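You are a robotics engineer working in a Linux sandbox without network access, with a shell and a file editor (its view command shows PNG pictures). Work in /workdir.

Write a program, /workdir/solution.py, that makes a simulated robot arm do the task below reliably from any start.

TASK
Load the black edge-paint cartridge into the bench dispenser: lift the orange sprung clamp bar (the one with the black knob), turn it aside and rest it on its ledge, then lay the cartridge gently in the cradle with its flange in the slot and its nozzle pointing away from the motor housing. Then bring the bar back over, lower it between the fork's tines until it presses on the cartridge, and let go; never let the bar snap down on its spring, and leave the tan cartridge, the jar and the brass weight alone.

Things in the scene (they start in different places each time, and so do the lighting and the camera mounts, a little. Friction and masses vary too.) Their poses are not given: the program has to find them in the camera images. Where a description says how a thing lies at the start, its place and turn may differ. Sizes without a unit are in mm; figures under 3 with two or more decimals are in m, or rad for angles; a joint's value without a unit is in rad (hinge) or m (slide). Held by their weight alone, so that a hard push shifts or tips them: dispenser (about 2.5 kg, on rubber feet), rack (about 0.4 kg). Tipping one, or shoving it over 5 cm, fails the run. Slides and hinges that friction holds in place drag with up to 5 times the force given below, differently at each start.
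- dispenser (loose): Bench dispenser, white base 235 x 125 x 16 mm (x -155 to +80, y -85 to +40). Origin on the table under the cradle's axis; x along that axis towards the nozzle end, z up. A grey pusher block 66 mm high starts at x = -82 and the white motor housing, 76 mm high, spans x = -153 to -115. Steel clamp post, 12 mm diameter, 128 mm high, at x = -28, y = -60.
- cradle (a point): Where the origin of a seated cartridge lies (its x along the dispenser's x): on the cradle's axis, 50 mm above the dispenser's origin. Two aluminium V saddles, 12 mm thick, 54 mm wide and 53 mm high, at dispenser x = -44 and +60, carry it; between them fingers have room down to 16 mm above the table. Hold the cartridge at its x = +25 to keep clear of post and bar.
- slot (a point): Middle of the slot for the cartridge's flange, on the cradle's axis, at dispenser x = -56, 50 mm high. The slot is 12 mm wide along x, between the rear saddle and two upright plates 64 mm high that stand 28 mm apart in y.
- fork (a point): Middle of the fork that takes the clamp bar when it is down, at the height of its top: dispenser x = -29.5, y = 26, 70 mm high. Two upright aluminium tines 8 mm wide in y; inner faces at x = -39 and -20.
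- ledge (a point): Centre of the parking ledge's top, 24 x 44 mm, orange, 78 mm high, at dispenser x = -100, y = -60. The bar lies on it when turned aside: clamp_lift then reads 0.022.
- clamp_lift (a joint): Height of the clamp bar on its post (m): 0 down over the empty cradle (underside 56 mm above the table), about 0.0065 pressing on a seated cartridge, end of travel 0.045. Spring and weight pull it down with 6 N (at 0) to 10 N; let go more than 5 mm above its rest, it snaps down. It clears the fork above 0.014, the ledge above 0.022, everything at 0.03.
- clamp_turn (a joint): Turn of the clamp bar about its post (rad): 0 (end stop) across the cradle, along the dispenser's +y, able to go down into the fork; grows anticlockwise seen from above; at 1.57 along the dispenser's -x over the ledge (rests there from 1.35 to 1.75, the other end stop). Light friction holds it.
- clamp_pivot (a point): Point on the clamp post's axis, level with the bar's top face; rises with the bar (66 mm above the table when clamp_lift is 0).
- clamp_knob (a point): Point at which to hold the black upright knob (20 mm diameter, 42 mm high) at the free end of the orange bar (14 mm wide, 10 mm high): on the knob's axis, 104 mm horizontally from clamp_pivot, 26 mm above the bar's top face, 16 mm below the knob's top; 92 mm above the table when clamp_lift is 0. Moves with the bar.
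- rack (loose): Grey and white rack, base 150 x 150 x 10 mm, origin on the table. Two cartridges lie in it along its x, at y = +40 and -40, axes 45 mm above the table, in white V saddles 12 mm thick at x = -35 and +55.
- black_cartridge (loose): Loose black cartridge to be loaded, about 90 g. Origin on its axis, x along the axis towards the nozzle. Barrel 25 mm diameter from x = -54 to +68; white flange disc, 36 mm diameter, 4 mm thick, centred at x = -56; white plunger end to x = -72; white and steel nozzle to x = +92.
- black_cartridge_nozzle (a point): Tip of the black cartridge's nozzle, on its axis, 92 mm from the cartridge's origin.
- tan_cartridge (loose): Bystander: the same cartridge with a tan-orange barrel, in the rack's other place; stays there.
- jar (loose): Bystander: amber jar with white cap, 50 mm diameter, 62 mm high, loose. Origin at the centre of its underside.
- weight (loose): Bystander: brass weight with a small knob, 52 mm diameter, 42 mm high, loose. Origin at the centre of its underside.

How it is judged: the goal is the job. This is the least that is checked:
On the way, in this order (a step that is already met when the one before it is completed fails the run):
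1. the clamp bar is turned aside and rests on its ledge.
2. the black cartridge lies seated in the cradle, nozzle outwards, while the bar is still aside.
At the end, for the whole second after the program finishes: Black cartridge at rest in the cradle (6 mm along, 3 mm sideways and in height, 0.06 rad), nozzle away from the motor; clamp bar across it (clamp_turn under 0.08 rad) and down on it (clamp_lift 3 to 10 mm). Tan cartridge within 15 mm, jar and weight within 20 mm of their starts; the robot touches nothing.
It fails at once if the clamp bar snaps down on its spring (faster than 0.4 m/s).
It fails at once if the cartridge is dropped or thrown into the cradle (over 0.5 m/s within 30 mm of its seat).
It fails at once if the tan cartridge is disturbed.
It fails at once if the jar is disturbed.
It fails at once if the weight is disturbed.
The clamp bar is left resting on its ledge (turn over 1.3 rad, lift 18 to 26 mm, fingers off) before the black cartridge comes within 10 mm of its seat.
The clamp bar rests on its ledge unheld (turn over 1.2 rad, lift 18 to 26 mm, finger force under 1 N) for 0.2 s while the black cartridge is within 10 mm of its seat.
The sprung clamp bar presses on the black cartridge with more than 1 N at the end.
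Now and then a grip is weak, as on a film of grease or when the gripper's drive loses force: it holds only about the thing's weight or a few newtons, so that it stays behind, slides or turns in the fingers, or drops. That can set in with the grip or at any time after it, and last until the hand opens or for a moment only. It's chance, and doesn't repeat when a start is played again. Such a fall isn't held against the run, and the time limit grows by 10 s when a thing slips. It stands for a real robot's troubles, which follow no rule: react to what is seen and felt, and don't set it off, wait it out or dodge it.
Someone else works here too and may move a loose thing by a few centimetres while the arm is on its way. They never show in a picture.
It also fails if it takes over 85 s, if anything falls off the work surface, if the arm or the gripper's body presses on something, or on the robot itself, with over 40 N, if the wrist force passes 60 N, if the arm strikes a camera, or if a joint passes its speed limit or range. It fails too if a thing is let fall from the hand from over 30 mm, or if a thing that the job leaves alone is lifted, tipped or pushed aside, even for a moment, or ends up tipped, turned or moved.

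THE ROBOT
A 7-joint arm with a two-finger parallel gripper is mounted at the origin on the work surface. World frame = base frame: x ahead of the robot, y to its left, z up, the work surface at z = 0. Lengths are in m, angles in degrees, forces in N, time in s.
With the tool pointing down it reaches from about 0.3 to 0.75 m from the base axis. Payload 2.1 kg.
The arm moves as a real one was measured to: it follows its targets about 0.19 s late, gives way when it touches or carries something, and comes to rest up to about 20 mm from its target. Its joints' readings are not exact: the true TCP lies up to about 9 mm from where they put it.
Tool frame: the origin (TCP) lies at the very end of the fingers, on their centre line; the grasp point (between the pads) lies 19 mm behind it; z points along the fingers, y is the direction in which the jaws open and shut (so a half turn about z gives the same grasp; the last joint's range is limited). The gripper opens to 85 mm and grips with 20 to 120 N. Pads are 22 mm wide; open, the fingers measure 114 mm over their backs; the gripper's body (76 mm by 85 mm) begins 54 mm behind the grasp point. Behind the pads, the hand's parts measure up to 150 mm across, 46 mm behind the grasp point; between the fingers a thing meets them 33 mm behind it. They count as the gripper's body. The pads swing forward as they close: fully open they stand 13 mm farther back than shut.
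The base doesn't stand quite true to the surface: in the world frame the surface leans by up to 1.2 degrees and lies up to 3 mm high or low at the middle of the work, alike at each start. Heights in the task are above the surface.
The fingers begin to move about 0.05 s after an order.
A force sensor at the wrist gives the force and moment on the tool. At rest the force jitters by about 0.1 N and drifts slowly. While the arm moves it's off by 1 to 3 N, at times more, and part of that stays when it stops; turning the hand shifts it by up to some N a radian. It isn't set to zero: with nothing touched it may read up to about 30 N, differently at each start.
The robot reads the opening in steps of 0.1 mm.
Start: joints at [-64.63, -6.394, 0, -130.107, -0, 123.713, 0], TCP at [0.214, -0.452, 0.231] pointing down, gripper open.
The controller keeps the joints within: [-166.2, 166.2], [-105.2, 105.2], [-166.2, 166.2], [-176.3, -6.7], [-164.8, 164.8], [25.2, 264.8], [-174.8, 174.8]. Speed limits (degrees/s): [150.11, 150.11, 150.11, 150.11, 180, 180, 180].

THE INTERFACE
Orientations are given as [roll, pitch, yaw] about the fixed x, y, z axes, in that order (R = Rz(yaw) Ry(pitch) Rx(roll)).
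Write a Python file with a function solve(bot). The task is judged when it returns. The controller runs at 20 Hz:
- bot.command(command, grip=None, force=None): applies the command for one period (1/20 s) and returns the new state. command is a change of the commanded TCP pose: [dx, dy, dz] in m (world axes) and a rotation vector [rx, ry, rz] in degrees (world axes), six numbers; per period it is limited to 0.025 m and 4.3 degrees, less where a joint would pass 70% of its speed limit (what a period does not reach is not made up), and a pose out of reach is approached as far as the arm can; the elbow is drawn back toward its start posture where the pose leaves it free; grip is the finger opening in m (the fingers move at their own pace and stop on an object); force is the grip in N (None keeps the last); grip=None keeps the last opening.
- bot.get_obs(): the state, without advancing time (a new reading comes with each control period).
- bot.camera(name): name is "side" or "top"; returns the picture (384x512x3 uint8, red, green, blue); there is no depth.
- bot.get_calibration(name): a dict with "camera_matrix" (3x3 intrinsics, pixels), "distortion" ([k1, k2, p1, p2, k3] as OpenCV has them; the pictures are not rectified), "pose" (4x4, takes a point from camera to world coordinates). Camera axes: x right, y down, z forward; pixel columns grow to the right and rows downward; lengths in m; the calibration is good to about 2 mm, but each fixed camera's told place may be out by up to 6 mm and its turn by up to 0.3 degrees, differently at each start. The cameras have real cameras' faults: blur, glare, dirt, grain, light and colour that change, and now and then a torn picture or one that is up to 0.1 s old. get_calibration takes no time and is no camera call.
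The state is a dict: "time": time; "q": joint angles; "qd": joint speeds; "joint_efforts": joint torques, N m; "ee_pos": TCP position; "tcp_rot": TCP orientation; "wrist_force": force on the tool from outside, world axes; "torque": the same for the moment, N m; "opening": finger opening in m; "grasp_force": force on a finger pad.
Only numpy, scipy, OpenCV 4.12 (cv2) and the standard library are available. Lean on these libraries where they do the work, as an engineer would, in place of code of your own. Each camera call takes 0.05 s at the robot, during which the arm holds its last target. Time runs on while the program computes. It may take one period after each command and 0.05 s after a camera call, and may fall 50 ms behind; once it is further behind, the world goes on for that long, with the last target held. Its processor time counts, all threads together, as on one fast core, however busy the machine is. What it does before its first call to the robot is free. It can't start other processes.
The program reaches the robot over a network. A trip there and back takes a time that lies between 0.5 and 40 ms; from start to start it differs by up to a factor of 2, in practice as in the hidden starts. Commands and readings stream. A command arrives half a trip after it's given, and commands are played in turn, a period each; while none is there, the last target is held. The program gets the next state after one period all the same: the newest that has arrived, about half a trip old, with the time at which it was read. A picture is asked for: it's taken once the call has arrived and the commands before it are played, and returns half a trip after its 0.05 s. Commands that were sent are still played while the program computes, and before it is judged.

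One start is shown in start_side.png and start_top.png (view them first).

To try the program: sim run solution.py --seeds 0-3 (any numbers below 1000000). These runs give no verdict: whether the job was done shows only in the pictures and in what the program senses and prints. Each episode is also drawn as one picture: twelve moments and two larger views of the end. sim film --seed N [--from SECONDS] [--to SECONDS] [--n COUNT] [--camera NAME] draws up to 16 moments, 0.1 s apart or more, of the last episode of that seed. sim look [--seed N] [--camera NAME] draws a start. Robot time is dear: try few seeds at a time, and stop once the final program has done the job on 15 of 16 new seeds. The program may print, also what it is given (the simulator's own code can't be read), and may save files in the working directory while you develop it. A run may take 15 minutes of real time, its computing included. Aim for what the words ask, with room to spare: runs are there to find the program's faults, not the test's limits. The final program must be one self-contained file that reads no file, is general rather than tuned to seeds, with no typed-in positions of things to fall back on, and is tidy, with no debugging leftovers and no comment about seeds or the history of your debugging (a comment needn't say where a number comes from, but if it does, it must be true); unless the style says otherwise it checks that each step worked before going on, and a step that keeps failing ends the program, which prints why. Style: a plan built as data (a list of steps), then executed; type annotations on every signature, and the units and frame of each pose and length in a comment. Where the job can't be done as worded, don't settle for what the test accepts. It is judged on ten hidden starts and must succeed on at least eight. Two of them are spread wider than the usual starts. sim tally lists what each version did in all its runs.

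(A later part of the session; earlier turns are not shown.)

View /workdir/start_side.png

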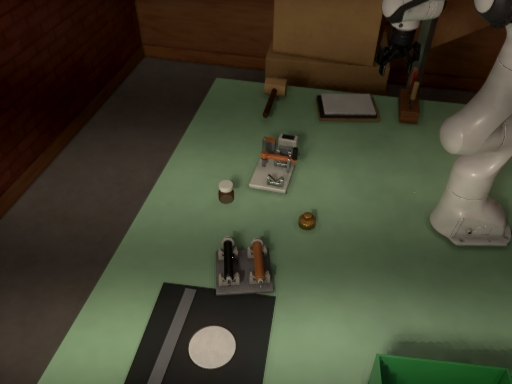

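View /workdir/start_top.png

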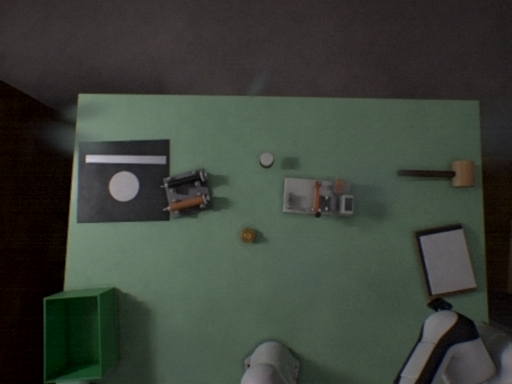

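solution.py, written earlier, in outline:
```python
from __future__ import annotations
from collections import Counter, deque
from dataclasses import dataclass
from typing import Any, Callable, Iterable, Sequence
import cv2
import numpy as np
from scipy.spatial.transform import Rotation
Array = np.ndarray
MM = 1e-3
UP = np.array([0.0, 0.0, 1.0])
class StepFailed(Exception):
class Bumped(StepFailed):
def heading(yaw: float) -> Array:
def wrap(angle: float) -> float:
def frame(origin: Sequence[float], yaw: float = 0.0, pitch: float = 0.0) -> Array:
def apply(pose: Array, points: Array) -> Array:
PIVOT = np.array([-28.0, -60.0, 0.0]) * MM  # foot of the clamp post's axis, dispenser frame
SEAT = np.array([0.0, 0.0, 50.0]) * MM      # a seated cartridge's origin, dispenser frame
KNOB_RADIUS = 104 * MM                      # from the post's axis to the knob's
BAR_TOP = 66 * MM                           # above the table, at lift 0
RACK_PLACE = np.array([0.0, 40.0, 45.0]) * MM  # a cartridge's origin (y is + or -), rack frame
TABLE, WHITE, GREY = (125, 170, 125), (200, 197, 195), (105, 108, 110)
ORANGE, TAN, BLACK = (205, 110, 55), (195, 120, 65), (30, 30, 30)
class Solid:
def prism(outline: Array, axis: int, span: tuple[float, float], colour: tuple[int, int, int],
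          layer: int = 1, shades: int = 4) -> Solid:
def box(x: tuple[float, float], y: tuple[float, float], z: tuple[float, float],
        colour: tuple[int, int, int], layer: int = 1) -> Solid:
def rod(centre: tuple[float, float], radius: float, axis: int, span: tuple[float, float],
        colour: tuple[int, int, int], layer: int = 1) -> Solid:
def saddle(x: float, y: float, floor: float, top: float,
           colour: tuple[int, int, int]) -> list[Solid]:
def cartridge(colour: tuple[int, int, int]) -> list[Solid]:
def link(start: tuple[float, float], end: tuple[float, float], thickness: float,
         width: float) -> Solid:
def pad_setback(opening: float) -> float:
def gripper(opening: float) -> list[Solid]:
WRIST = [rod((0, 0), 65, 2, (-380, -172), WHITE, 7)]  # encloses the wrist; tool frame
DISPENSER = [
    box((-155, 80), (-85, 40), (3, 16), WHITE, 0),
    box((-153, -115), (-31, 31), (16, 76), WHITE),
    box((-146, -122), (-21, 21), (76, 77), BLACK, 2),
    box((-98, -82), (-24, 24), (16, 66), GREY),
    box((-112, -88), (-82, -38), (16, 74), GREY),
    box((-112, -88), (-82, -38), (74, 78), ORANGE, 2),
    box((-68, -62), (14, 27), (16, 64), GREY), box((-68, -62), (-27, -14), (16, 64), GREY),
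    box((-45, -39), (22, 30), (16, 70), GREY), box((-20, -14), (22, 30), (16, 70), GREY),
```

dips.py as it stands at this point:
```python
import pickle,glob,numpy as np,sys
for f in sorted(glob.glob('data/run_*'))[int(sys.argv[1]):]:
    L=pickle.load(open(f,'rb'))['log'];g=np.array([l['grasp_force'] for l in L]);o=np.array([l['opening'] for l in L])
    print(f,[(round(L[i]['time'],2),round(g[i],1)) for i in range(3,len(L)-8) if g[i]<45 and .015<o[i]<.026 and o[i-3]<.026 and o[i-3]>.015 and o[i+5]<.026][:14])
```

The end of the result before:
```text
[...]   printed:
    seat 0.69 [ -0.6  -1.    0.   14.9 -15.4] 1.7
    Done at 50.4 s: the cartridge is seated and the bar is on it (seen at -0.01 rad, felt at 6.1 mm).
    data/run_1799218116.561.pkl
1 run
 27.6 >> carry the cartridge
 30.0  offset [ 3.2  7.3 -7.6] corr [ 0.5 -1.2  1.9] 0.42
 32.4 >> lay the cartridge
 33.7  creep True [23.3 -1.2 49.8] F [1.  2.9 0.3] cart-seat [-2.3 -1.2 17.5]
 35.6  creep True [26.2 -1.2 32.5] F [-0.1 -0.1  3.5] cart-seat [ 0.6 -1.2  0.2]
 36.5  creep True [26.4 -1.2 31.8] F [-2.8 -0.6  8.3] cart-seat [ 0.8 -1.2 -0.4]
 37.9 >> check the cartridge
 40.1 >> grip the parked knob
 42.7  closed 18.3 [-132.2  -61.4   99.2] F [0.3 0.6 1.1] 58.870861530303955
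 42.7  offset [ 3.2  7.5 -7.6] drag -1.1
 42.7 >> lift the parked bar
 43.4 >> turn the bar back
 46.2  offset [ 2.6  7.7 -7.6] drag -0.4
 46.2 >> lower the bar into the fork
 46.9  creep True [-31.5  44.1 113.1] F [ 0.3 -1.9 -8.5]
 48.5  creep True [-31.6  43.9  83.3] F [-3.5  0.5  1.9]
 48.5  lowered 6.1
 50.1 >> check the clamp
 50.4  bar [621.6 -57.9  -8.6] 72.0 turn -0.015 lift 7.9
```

```bash
cd /workdir; md5sum solution.py; for s in 300-303 304-307; do sim run solution.py --seeds $s | grep -v "printed"; done
```

```text
f0243982e667ca7f003f0d8f8edfb496  solution.py
seed 300: ran (53.39 s, 2.54 s of it while the program computed)
  peaks (forces smoothed over 0.04 s; joint_speed as a share of its limit): {'wrist_N': 9.7, 'joint_speed': 0.55}; upsets: ['dispenser was moved 15 mm at 3.1 s']
    Done at 51.9 s: the cartridge is seated and the bar is on it (seen at 0.00 rad, felt at 5.9 mm).
seed 301: ran (50.49 s, 2.41 s of it while the program computed)
  peaks (forces smoothed over 0.04 s; joint_speed as a share of its limit): {'wrist_N': 10.38, 'joint_speed': 0.44}; upsets: ['dispenser was moved 23 mm at 2.9 s']
    Done at 49.0 s: the cartridge is seated and the bar is on it (seen at 0.03 rad, felt at 5.0 mm).
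seed 302: ran (50.68 s, 2.58 s of it while the program computed)
  peaks (forces smoothed over 0.04 s; joint_speed as a share of its limit): {'wrist_N': 9.95, 'joint_speed': 0.46}; upsets: ['dispenser was moved 35 mm at 3.4 s']
    Done at 49.1 s: the cartridge is seated and the bar is on it (seen at 0.05 rad, felt at 5.7 mm).
seed 303: ran (50.16 s, 2.61 s of it while the program computed)
  peaks (forces smoothed over 0.04 s; joint_speed as a share of its limit): {'wrist_N': 9.98, 'joint_speed': 0.59}
    Done at 48.6 s: the cartridge is seated and the bar is on it (seen at 0.03 rad, felt at 6.2 mm).
seed 300 drawn, picture: /workdir/pics/film_56_300.png
seed 301 drawn, picture: /workdir/pics/film_56_301.png
seed 302 drawn, picture: /workdir/pics/film_56_302.png
seed 303 drawn, picture: /workdir/pics/film_56_303.png
4 run
seed 304: ran (51.72 s, 2.45 s of it while the program computed)
  peaks (forces smoothed over 0.04 s; joint_speed as a share of its limit): {'wrist_N': 9.76, 'joint_speed': 0.59}
    Done at 50.2 s: the cartridge is seated and the bar is on it (seen at 0.03 rad, felt at 5.7 mm).
seed 305: ran (52.03 s, 2.52 s of it while the program computed)
  peaks (forces smoothed over 0.04 s; joint_speed as a share of its limit): {'wrist_N': 10.67, 'joint_speed': 0.6}; upsets: ['dispenser was moved 32 mm at 2.8 s']
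    Done at 50.5 s: the cartridge is seated and the bar is on it (seen at 0.03 rad, felt at 5.5 mm).
seed 306: ran (51.23 s, 2.48 s of it while the program computed)
  peaks (forces smoothed over 0.04 s; joint_speed as a share of its limit): {'wrist_N': 9.82, 'joint_speed': 0.52}; upsets: ['dispenser was moved 31 mm at 3.1 s']
    Done at 49.7 s: the cartridge is seated and the bar is on it (seen at 0.09 rad, felt at 5.1 mm).
seed 307: ran (51.18 s, 2.27 s of it while the program computed)
  peaks (forces smoothed over 0.04 s; joint_speed as a share of its limit): {'wrist_N': 10.19, 'joint_speed': 0.56}
    Done at 49.6 s: the cartridge is seated and the bar is on it (seen at 0.05 rad, felt at 5.5 mm).
seed 304 drawn, picture: /workdir/pics/film_60_304.png
seed 305 drawn, picture: /workdir/pics/film_60_305.png
seed 306 drawn, picture: /workdir/pics/film_60_306.png
seed 307 drawn, picture: /workdir/pics/film_60_307.png
4 run
```

```bash
cd /workdir; for s in 308-311 312-315; do sim run solution.py --seeds $s | grep -v "printed\|drawn"; done; sim tally | tail -2; python3 - <<'E'
import cv2,glob,numpy as np
I=[]
for s in range(300,316):
    a=cv2.imread(glob.glob(f'pics/film_*_{s}.png')[-1]);c=a[675:,600:];f=c.astype(float);w=f[110:270,200:400];m=((w[...,2]-w[...,1])/(w.sum(2)+30)>.12)&((w[...,2]-w[...,0])/(w.sum(2)+30)>.22)
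    m=cv2.blur(m.astype(np.float32),(35,11));m[:40]=0;_,_,_,(x,y)=cv2.minMaxLoc(m);x+=200;y+=110
    z=f[y-45:y+55,x-55:x+50];z=cv2.resize((z*175/np.median(z[...,1])).clip(0,255).astype(np.uint8),None,fx=4,fy=4,interpolation=cv2.INTER_CUBIC);cv2.putText(z,str(s),(5,20),0,.7,(0,0,255),2);I.append(z)
cv2.imwrite('z2.png',np.vstack([np.hstack(I[i:i+4]) for i in range(0,16,4)]))
E
```

View /workdir/z2.png

```text
seed 308: ran (50.28 s, 2.48 s of it while the program computed)
  peaks (forces smoothed over 0.04 s; joint_speed as a share of its limit): {'wrist_N': 9.75, 'joint_speed': 0.48}; upsets: ['dispenser was moved 21 mm at 2.9 s']
    Done at 48.7 s: the cartridge is seated and the bar is on it (seen at 0.01 rad, felt at 5.6 mm).
seed 309: ran (50.93 s, 2.38 s of it while the program computed)
  peaks (forces smoothed over 0.04 s; joint_speed as a share of its limit): {'wrist_N': 9.94, 'joint_speed': 0.52}
    Done at 49.4 s: the cartridge is seated and the bar is on it (seen at 0.03 rad, felt at 5.3 mm).
seed 310: ran (50.36 s, 2.41 s of it while the program computed)
  peaks (forces smoothed over 0.04 s; joint_speed as a share of its limit): {'wrist_N': 9.81, 'joint_speed': 0.57}
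    Done at 48.8 s: the cartridge is seated and the bar is on it (seen at 0.05 rad, felt at 5.7 mm).
seed 311: ran (50.57 s, 2.56 s of it while the program computed)
  peaks (forces smoothed over 0.04 s; joint_speed as a share of its limit): {'wrist_N': 9.66, 'joint_speed': 0.4}
    Done at 49.0 s: the cartridge is seated and the bar is on it (seen at 0.03 rad, felt at 5.5 mm).
4 run
seed 312: ran (52.38 s, 2.67 s of it while the program computed)
  peaks (forces smoothed over 0.04 s; joint_speed as a share of its limit): {'wrist_N': 9.84, 'joint_speed': 0.58}; upsets: ['dispenser was moved 31 mm at 3.3 s']
    Done at 50.8 s: the cartridge is seated and the bar is on it (seen at 0.03 rad, felt at 6.5 mm).
seed 313: ran (54.29 s, 2.69 s of it while the program computed)
  peaks (forces smoothed over 0.04 s; joint_speed as a share of its limit): {'wrist_N': 9.79, 'joint_speed': 0.58}; upsets: ['dispenser was moved 16 mm at 3.2 s']
    Done at 52.7 s: the cartridge is seated and the bar is on it (seen at 0.04 rad, felt at 5.6 mm).
seed 314: ran (51.99 s, 2.59 s of it while the program computed)
  peaks (forces smoothed over 0.04 s; joint_speed as a share of its limit): {'wrist_N': 10.87, 'joint_speed': 0.45}; upsets: ['dispenser was moved 18 mm at 3.0 s']
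    Done at 50.4 s: the cartridge is seated and the bar is on it (seen at 0.03 rad, felt at 5.5 mm).
seed 315: ran (49.56 s, 2.34 s of it while the program computed)
  peaks (forces smoothed over 0.04 s; joint_speed as a share of its limit): {'wrist_N': 11.28, 'joint_speed': 0.57}
    Done at 48.0 s: the cartridge is seated and the bar is on it (seen at 0.02 rad, felt at 5.4 mm).
4 run
version 21, dev.py: 1 runs, on seeds 205; peak wrist force 10 N, highest fall 0 mm, largest shift of a thing to be left alone 2 mm
version 22, solution.py as it stands: 16 runs, on seeds 300-315; peak wrist force 11 N, highest fall 0 mm, largest shift of a thing to be left alone 4 mm
```

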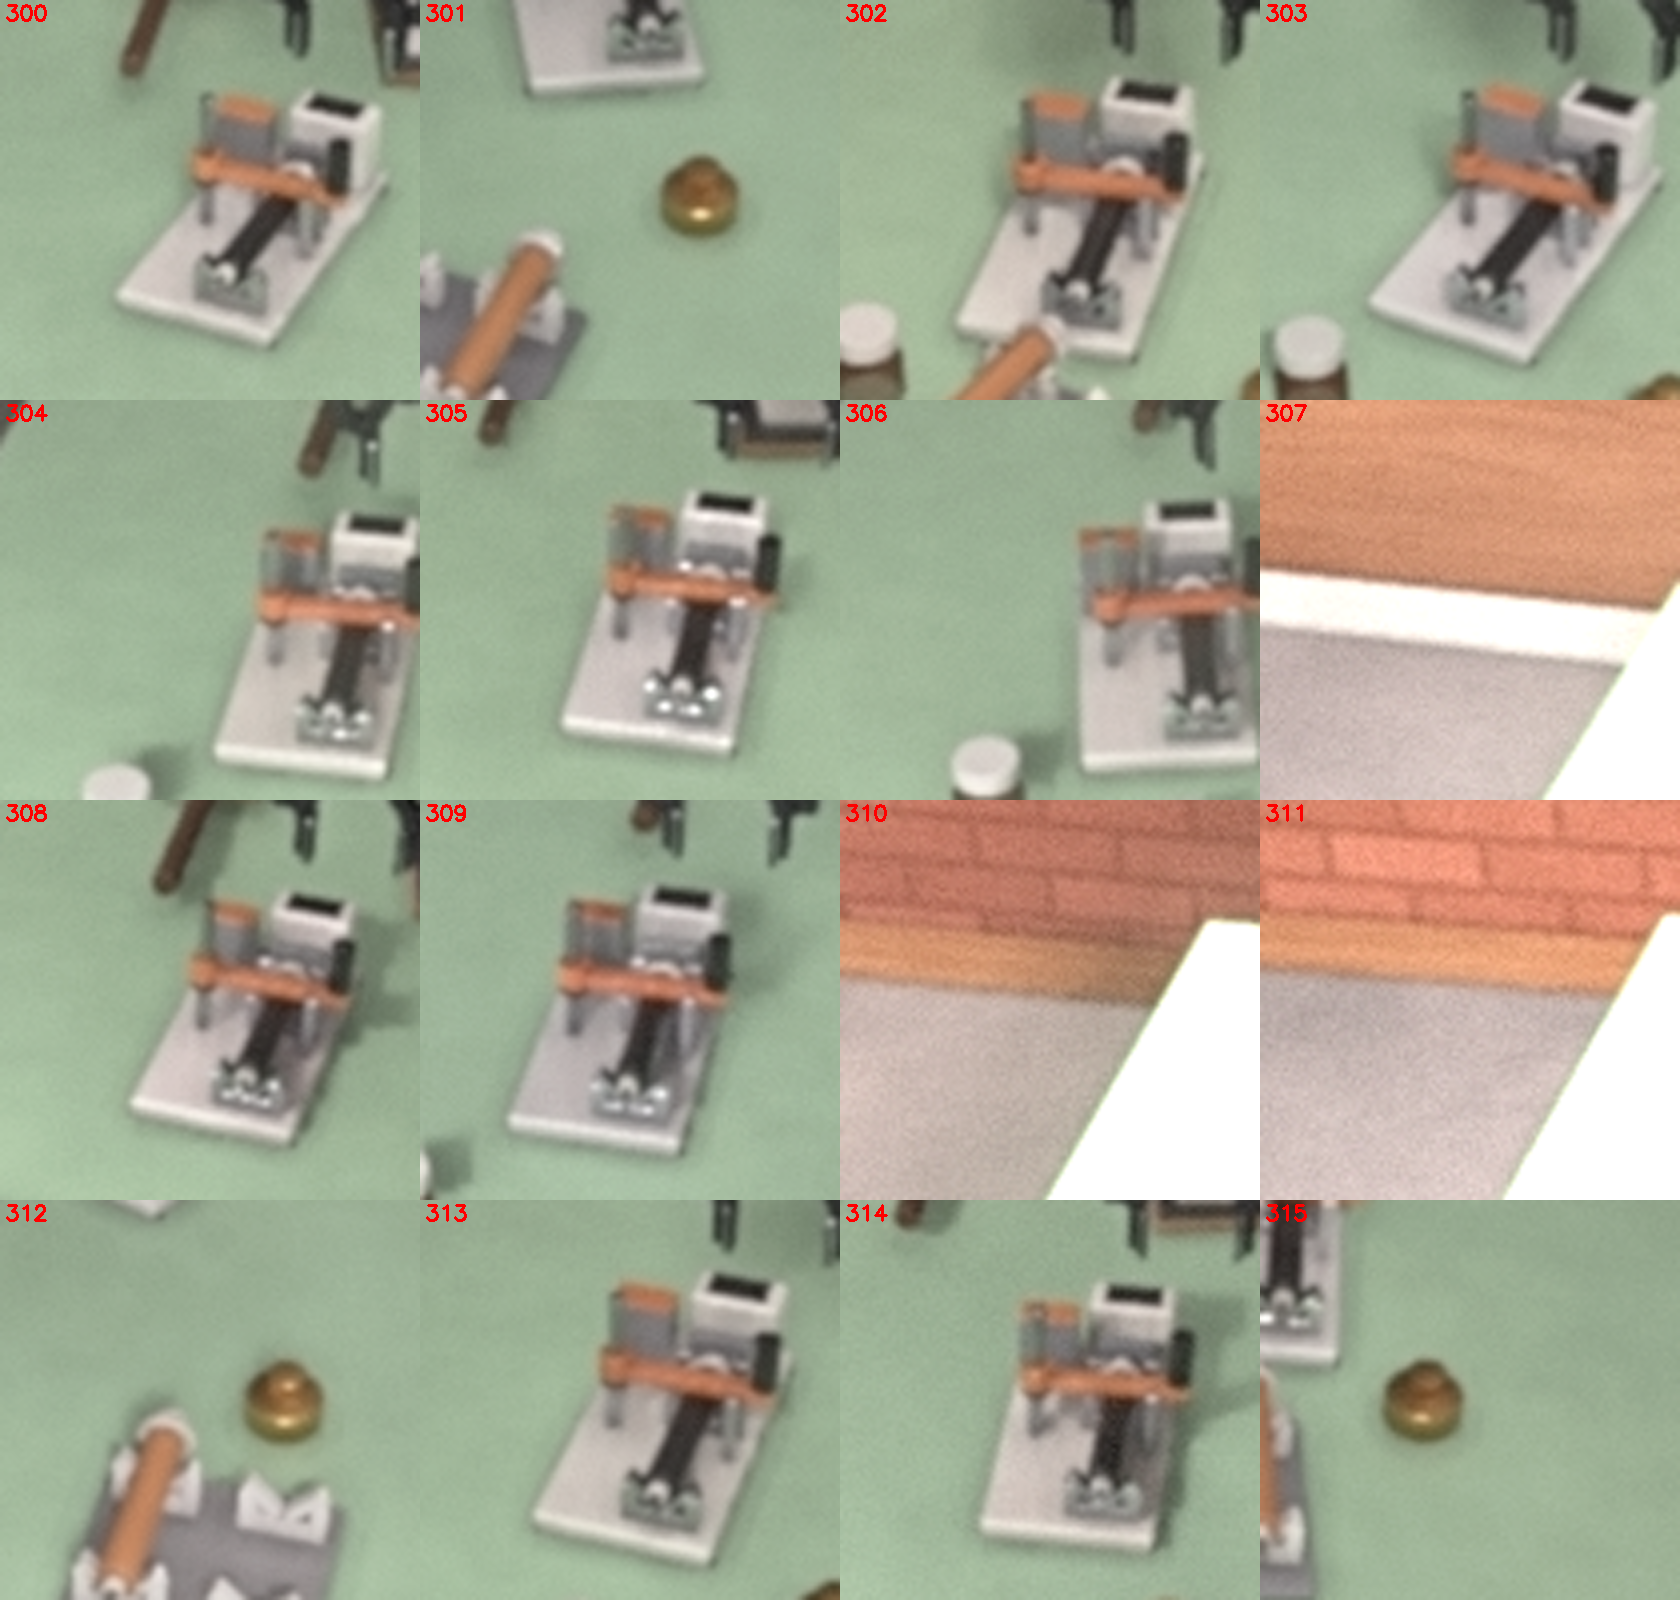

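```bash
cd /workdir; sim tally | cut -c1-190; python3 - <<'E'
import cv2,glob,numpy as np,pickle
from solution import *
I=[]
for s in (301,306,307,310,311,312,315):
    a=cv2.imread(glob.glob(f'pics/film_*_{s}.png')[-1]);z=cv2.resize(a[800:945,850:985],None,fx=3.2,fy=3.2,interpolation=cv2.INTER_CUBIC);cv2.putText(z,str(s),(5,20),0,.7,(0,0,255),2);I.append(z)
I.append(I[0]*0);cv2.imwrite('z2.png',np.vstack([np.hstack(I[i:i+4]) for i in (0,4)]))
for f in sorted(glob.glob('data/run_*'))[6:]:
    d=pickle.load(open(f,'rb'));V=d['views'];j=V[-1][3];cal=j['calibration']['side'];r=[]
    def m(s): sc=rack_model(s);return [sc[2]]+[sc[0]]
    s0=V[2][3]['rack']
    for k in(4,-1):
        v=View(cal,[V[k][2]]*3);v.hide([rack_model(s0)[1]]);r.append(refine([v],m,s0,PLANAR,8))
    L=d['log'];i=[k for k,l in enumerate(L) if l['grasp_force']>70][0];ax=heading(s0[3]+np.pi/2)
    print(f[-12:],'rack shift lat %.1f ax %.1f'%((r[1]-r[0])[:3]@ax*1e3,(r[1]-r[0])[:3]@heading(s0[3])*1e3),'Flat at close',np.round([l['F']@ax for l in L[i-2:i+3]],1),'lift',np.round(max([l['F']@ax for l in L[i+3:i+25]],key=abs),1),'touch',np.round(max([l['F']@ax for l in L[i-60:i-30]],key=abs),1))
E
```

View /workdir/z2.png

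```text
versions 1-10: 26 runs
version 11, inj.py: 1 runs, on seeds 10; peak wrist force 17 N, highest fall 0 mm, largest shift of a thing to be left alone 1 mm
version 12, inj.py: 1 runs, on seeds 11; peak wrist force 26 N, highest fall 44 mm, largest shift of a thing to be left alone 3 mm
version 13, inj.py: 1 runs, on seeds 10; peak wrist force 15 N, highest fall 2 mm, largest shift of a thing to be left alone 1 mm
version 14, inj.py: 1 runs, on seeds 6; peak wrist force 20 N, highest fall 0 mm, largest shift of a thing to be left alone 1 mm
version 15, solution.py: 8 runs, on seeds 100-107; peak wrist force 12 N, highest fall 0 mm, largest shift of a thing to be left alone 2 mm
version 16, dev.py: 2 runs, on seeds 100,102; peak wrist force 10 N, highest fall 0 mm, largest shift of a thing to be left alone 2 mm
version 17, dev.py: 1 runs, on seeds 102; peak wrist force 10 N, highest fall 0 mm, largest shift of a thing to be left alone 2 mm
version 18, inj.py: 1 runs, on seeds 100; peak wrist force 10 N, highest fall 0 mm, largest shift of a thing to be left alone 1 mm
version 19, solution.py: 8 runs, on seeds 200-207; peak wrist force 10 N, highest fall 0 mm, largest shift of a thing to be left alone 2 mm
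version 20, dev.py: 1 runs, on seeds 205; peak wrist force 10 N, highest fall 0 mm, largest shift of a thing to be left alone 1 mm
version 21, dev.py: 1 runs, on seeds 205; peak wrist force 10 N, highest fall 0 mm, largest shift of a thing to be left alone 2 mm
version 22, solution.py as it stands: 16 runs, on seeds 300-315; peak wrist force 11 N, highest fall 0 mm, largest shift of a thing to be left alone 4 mm
6001.433.pkl rack shift lat -0.7 ax 0.1 Flat at close [-0.2 -0.2 -0.5  0.4  0.1] lift 1.0 touch 1.0
6066.794.pkl rack shift lat -0.6 ax 0.4 Flat at close [0.2 0.2 0.2 0.3 0.4] lift 1.1 touch 1.4
6408.322.pkl rack shift lat 0.5 ax 0.2 Flat at close [-0.1  0.  -0.2 -0.  -0.1] lift -0.5 touch 1.1
6510.928.pkl rack shift lat -1.3 ax -0.1 Flat at close [-0.3  1.1  0.2 -0.4 -0.2] lift -0.6 touch 2.0
6580.489.pkl rack shift lat -1.0 ax -0.4 Flat at close [0.1 0.1 0.1 0.2 0.6] lift 0.7 touch 2.4
6654.455.pkl rack shift lat -0.5 ax 0.1 Flat at close [-0.4  0.9  0.1 -0.8 -0.6] lift -0.7 touch 1.5
6794.657.pkl rack shift lat 0.4 ax -0.0 Flat at close [ 0.   0.1  0.4 -0.   0. ] lift -0.7 touch 2.1
6878.710.pkl rack shift lat -1.7 ax -0.3 Flat at close [-0.3  0.8 -0.2  0.4  0.3] lift -0.8 touch -0.7
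7060.887.pkl rack shift lat 0.7 ax -0.3 Flat at close [ 0.1 -0.2  0.5 -0.1  0.1] lift -0.6 touch 2.1
7184.091.pkl rack shift lat 0.1 ax -0.3 Flat at close [-0.2  0.   0.3 -0.1 -0.1] lift -0.8 touch 1.0
7547.602.pkl rack shift lat 1.8 ax -0.4 Flat at close [ 0.3 -2.2  0.4  0.2  0.2] lift 1.0 touch 2.0
7709.191.pkl rack shift lat 1.7 ax -0.1 Flat at close [ 0.3 -2.2  0.4  0.2  0.3] lift 1.0 touch 2.0
7797.558.pkl rack shift lat 0.8 ax 1.0 Flat at close [-0.1 -0.2  0.1 -0.1 -0.3] lift 0.6 touch 1.4
7988.006.pkl rack shift lat -0.7 ax 0.0 Flat at close [ 0.2  0.1 -0.2  0.5  0. ] lift 0.7 touch 1.6
8116.561.pkl rack shift lat -0.7 ax -0.1 Flat at close [ 0.1  0.1 -0.1  0.5  0.4] lift 0.6 touch 1.7
```

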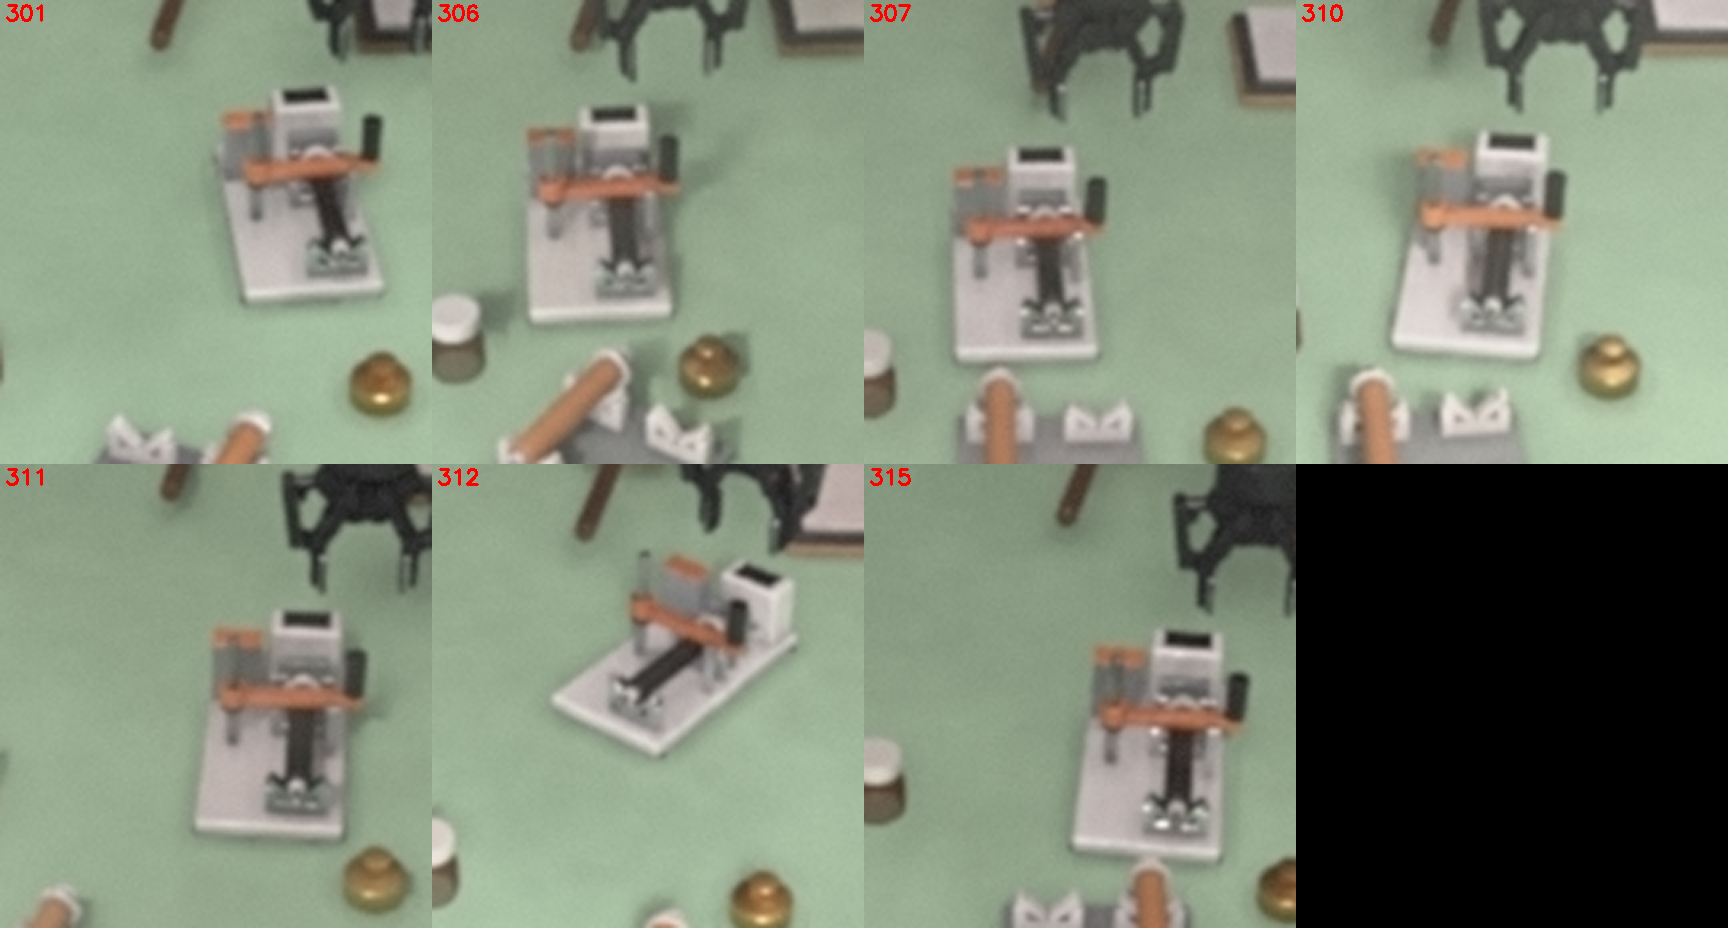

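```bash
cd /workdir; python3 - <<'E'
import ast,re
s=open('solution.py').read();t=ast.parse(s)
for f in ast.walk(t):
    if isinstance(f,ast.FunctionDef) and (f.returns is None or any(a.annotation is None and a.arg!='self' for a in f.args.args)): print('unannotated',f.name)
names={n.id for n in ast.walk(t) if isinstance(n,ast.Name) and isinstance(n.ctx,ast.Store)}|{f.name for f in ast.walk(t) if isinstance(f,ast.FunctionDef)}
print('unused',[n for n in names if len(re.findall(r'\b'+n+r'\b',s))<2]);print(re.findall(r'(?i)seed|debug|dbg|pickle|[^.\w]open\(.*',s), s.count('print('))
E
mkdir -p dev && for f in *.py *.sh z?.png data; do [ $f = solution.py ] || mv $f dev/; done; rm -rf __pycache__; md5sum solution.py; ls
```

```text
unused []
[' open(self, opening: float) -> None:'] 4
f0243982e667ca7f003f0d8f8edfb496  solution.py
dev
pics
solution.py
start_side.png
start_top.png
```

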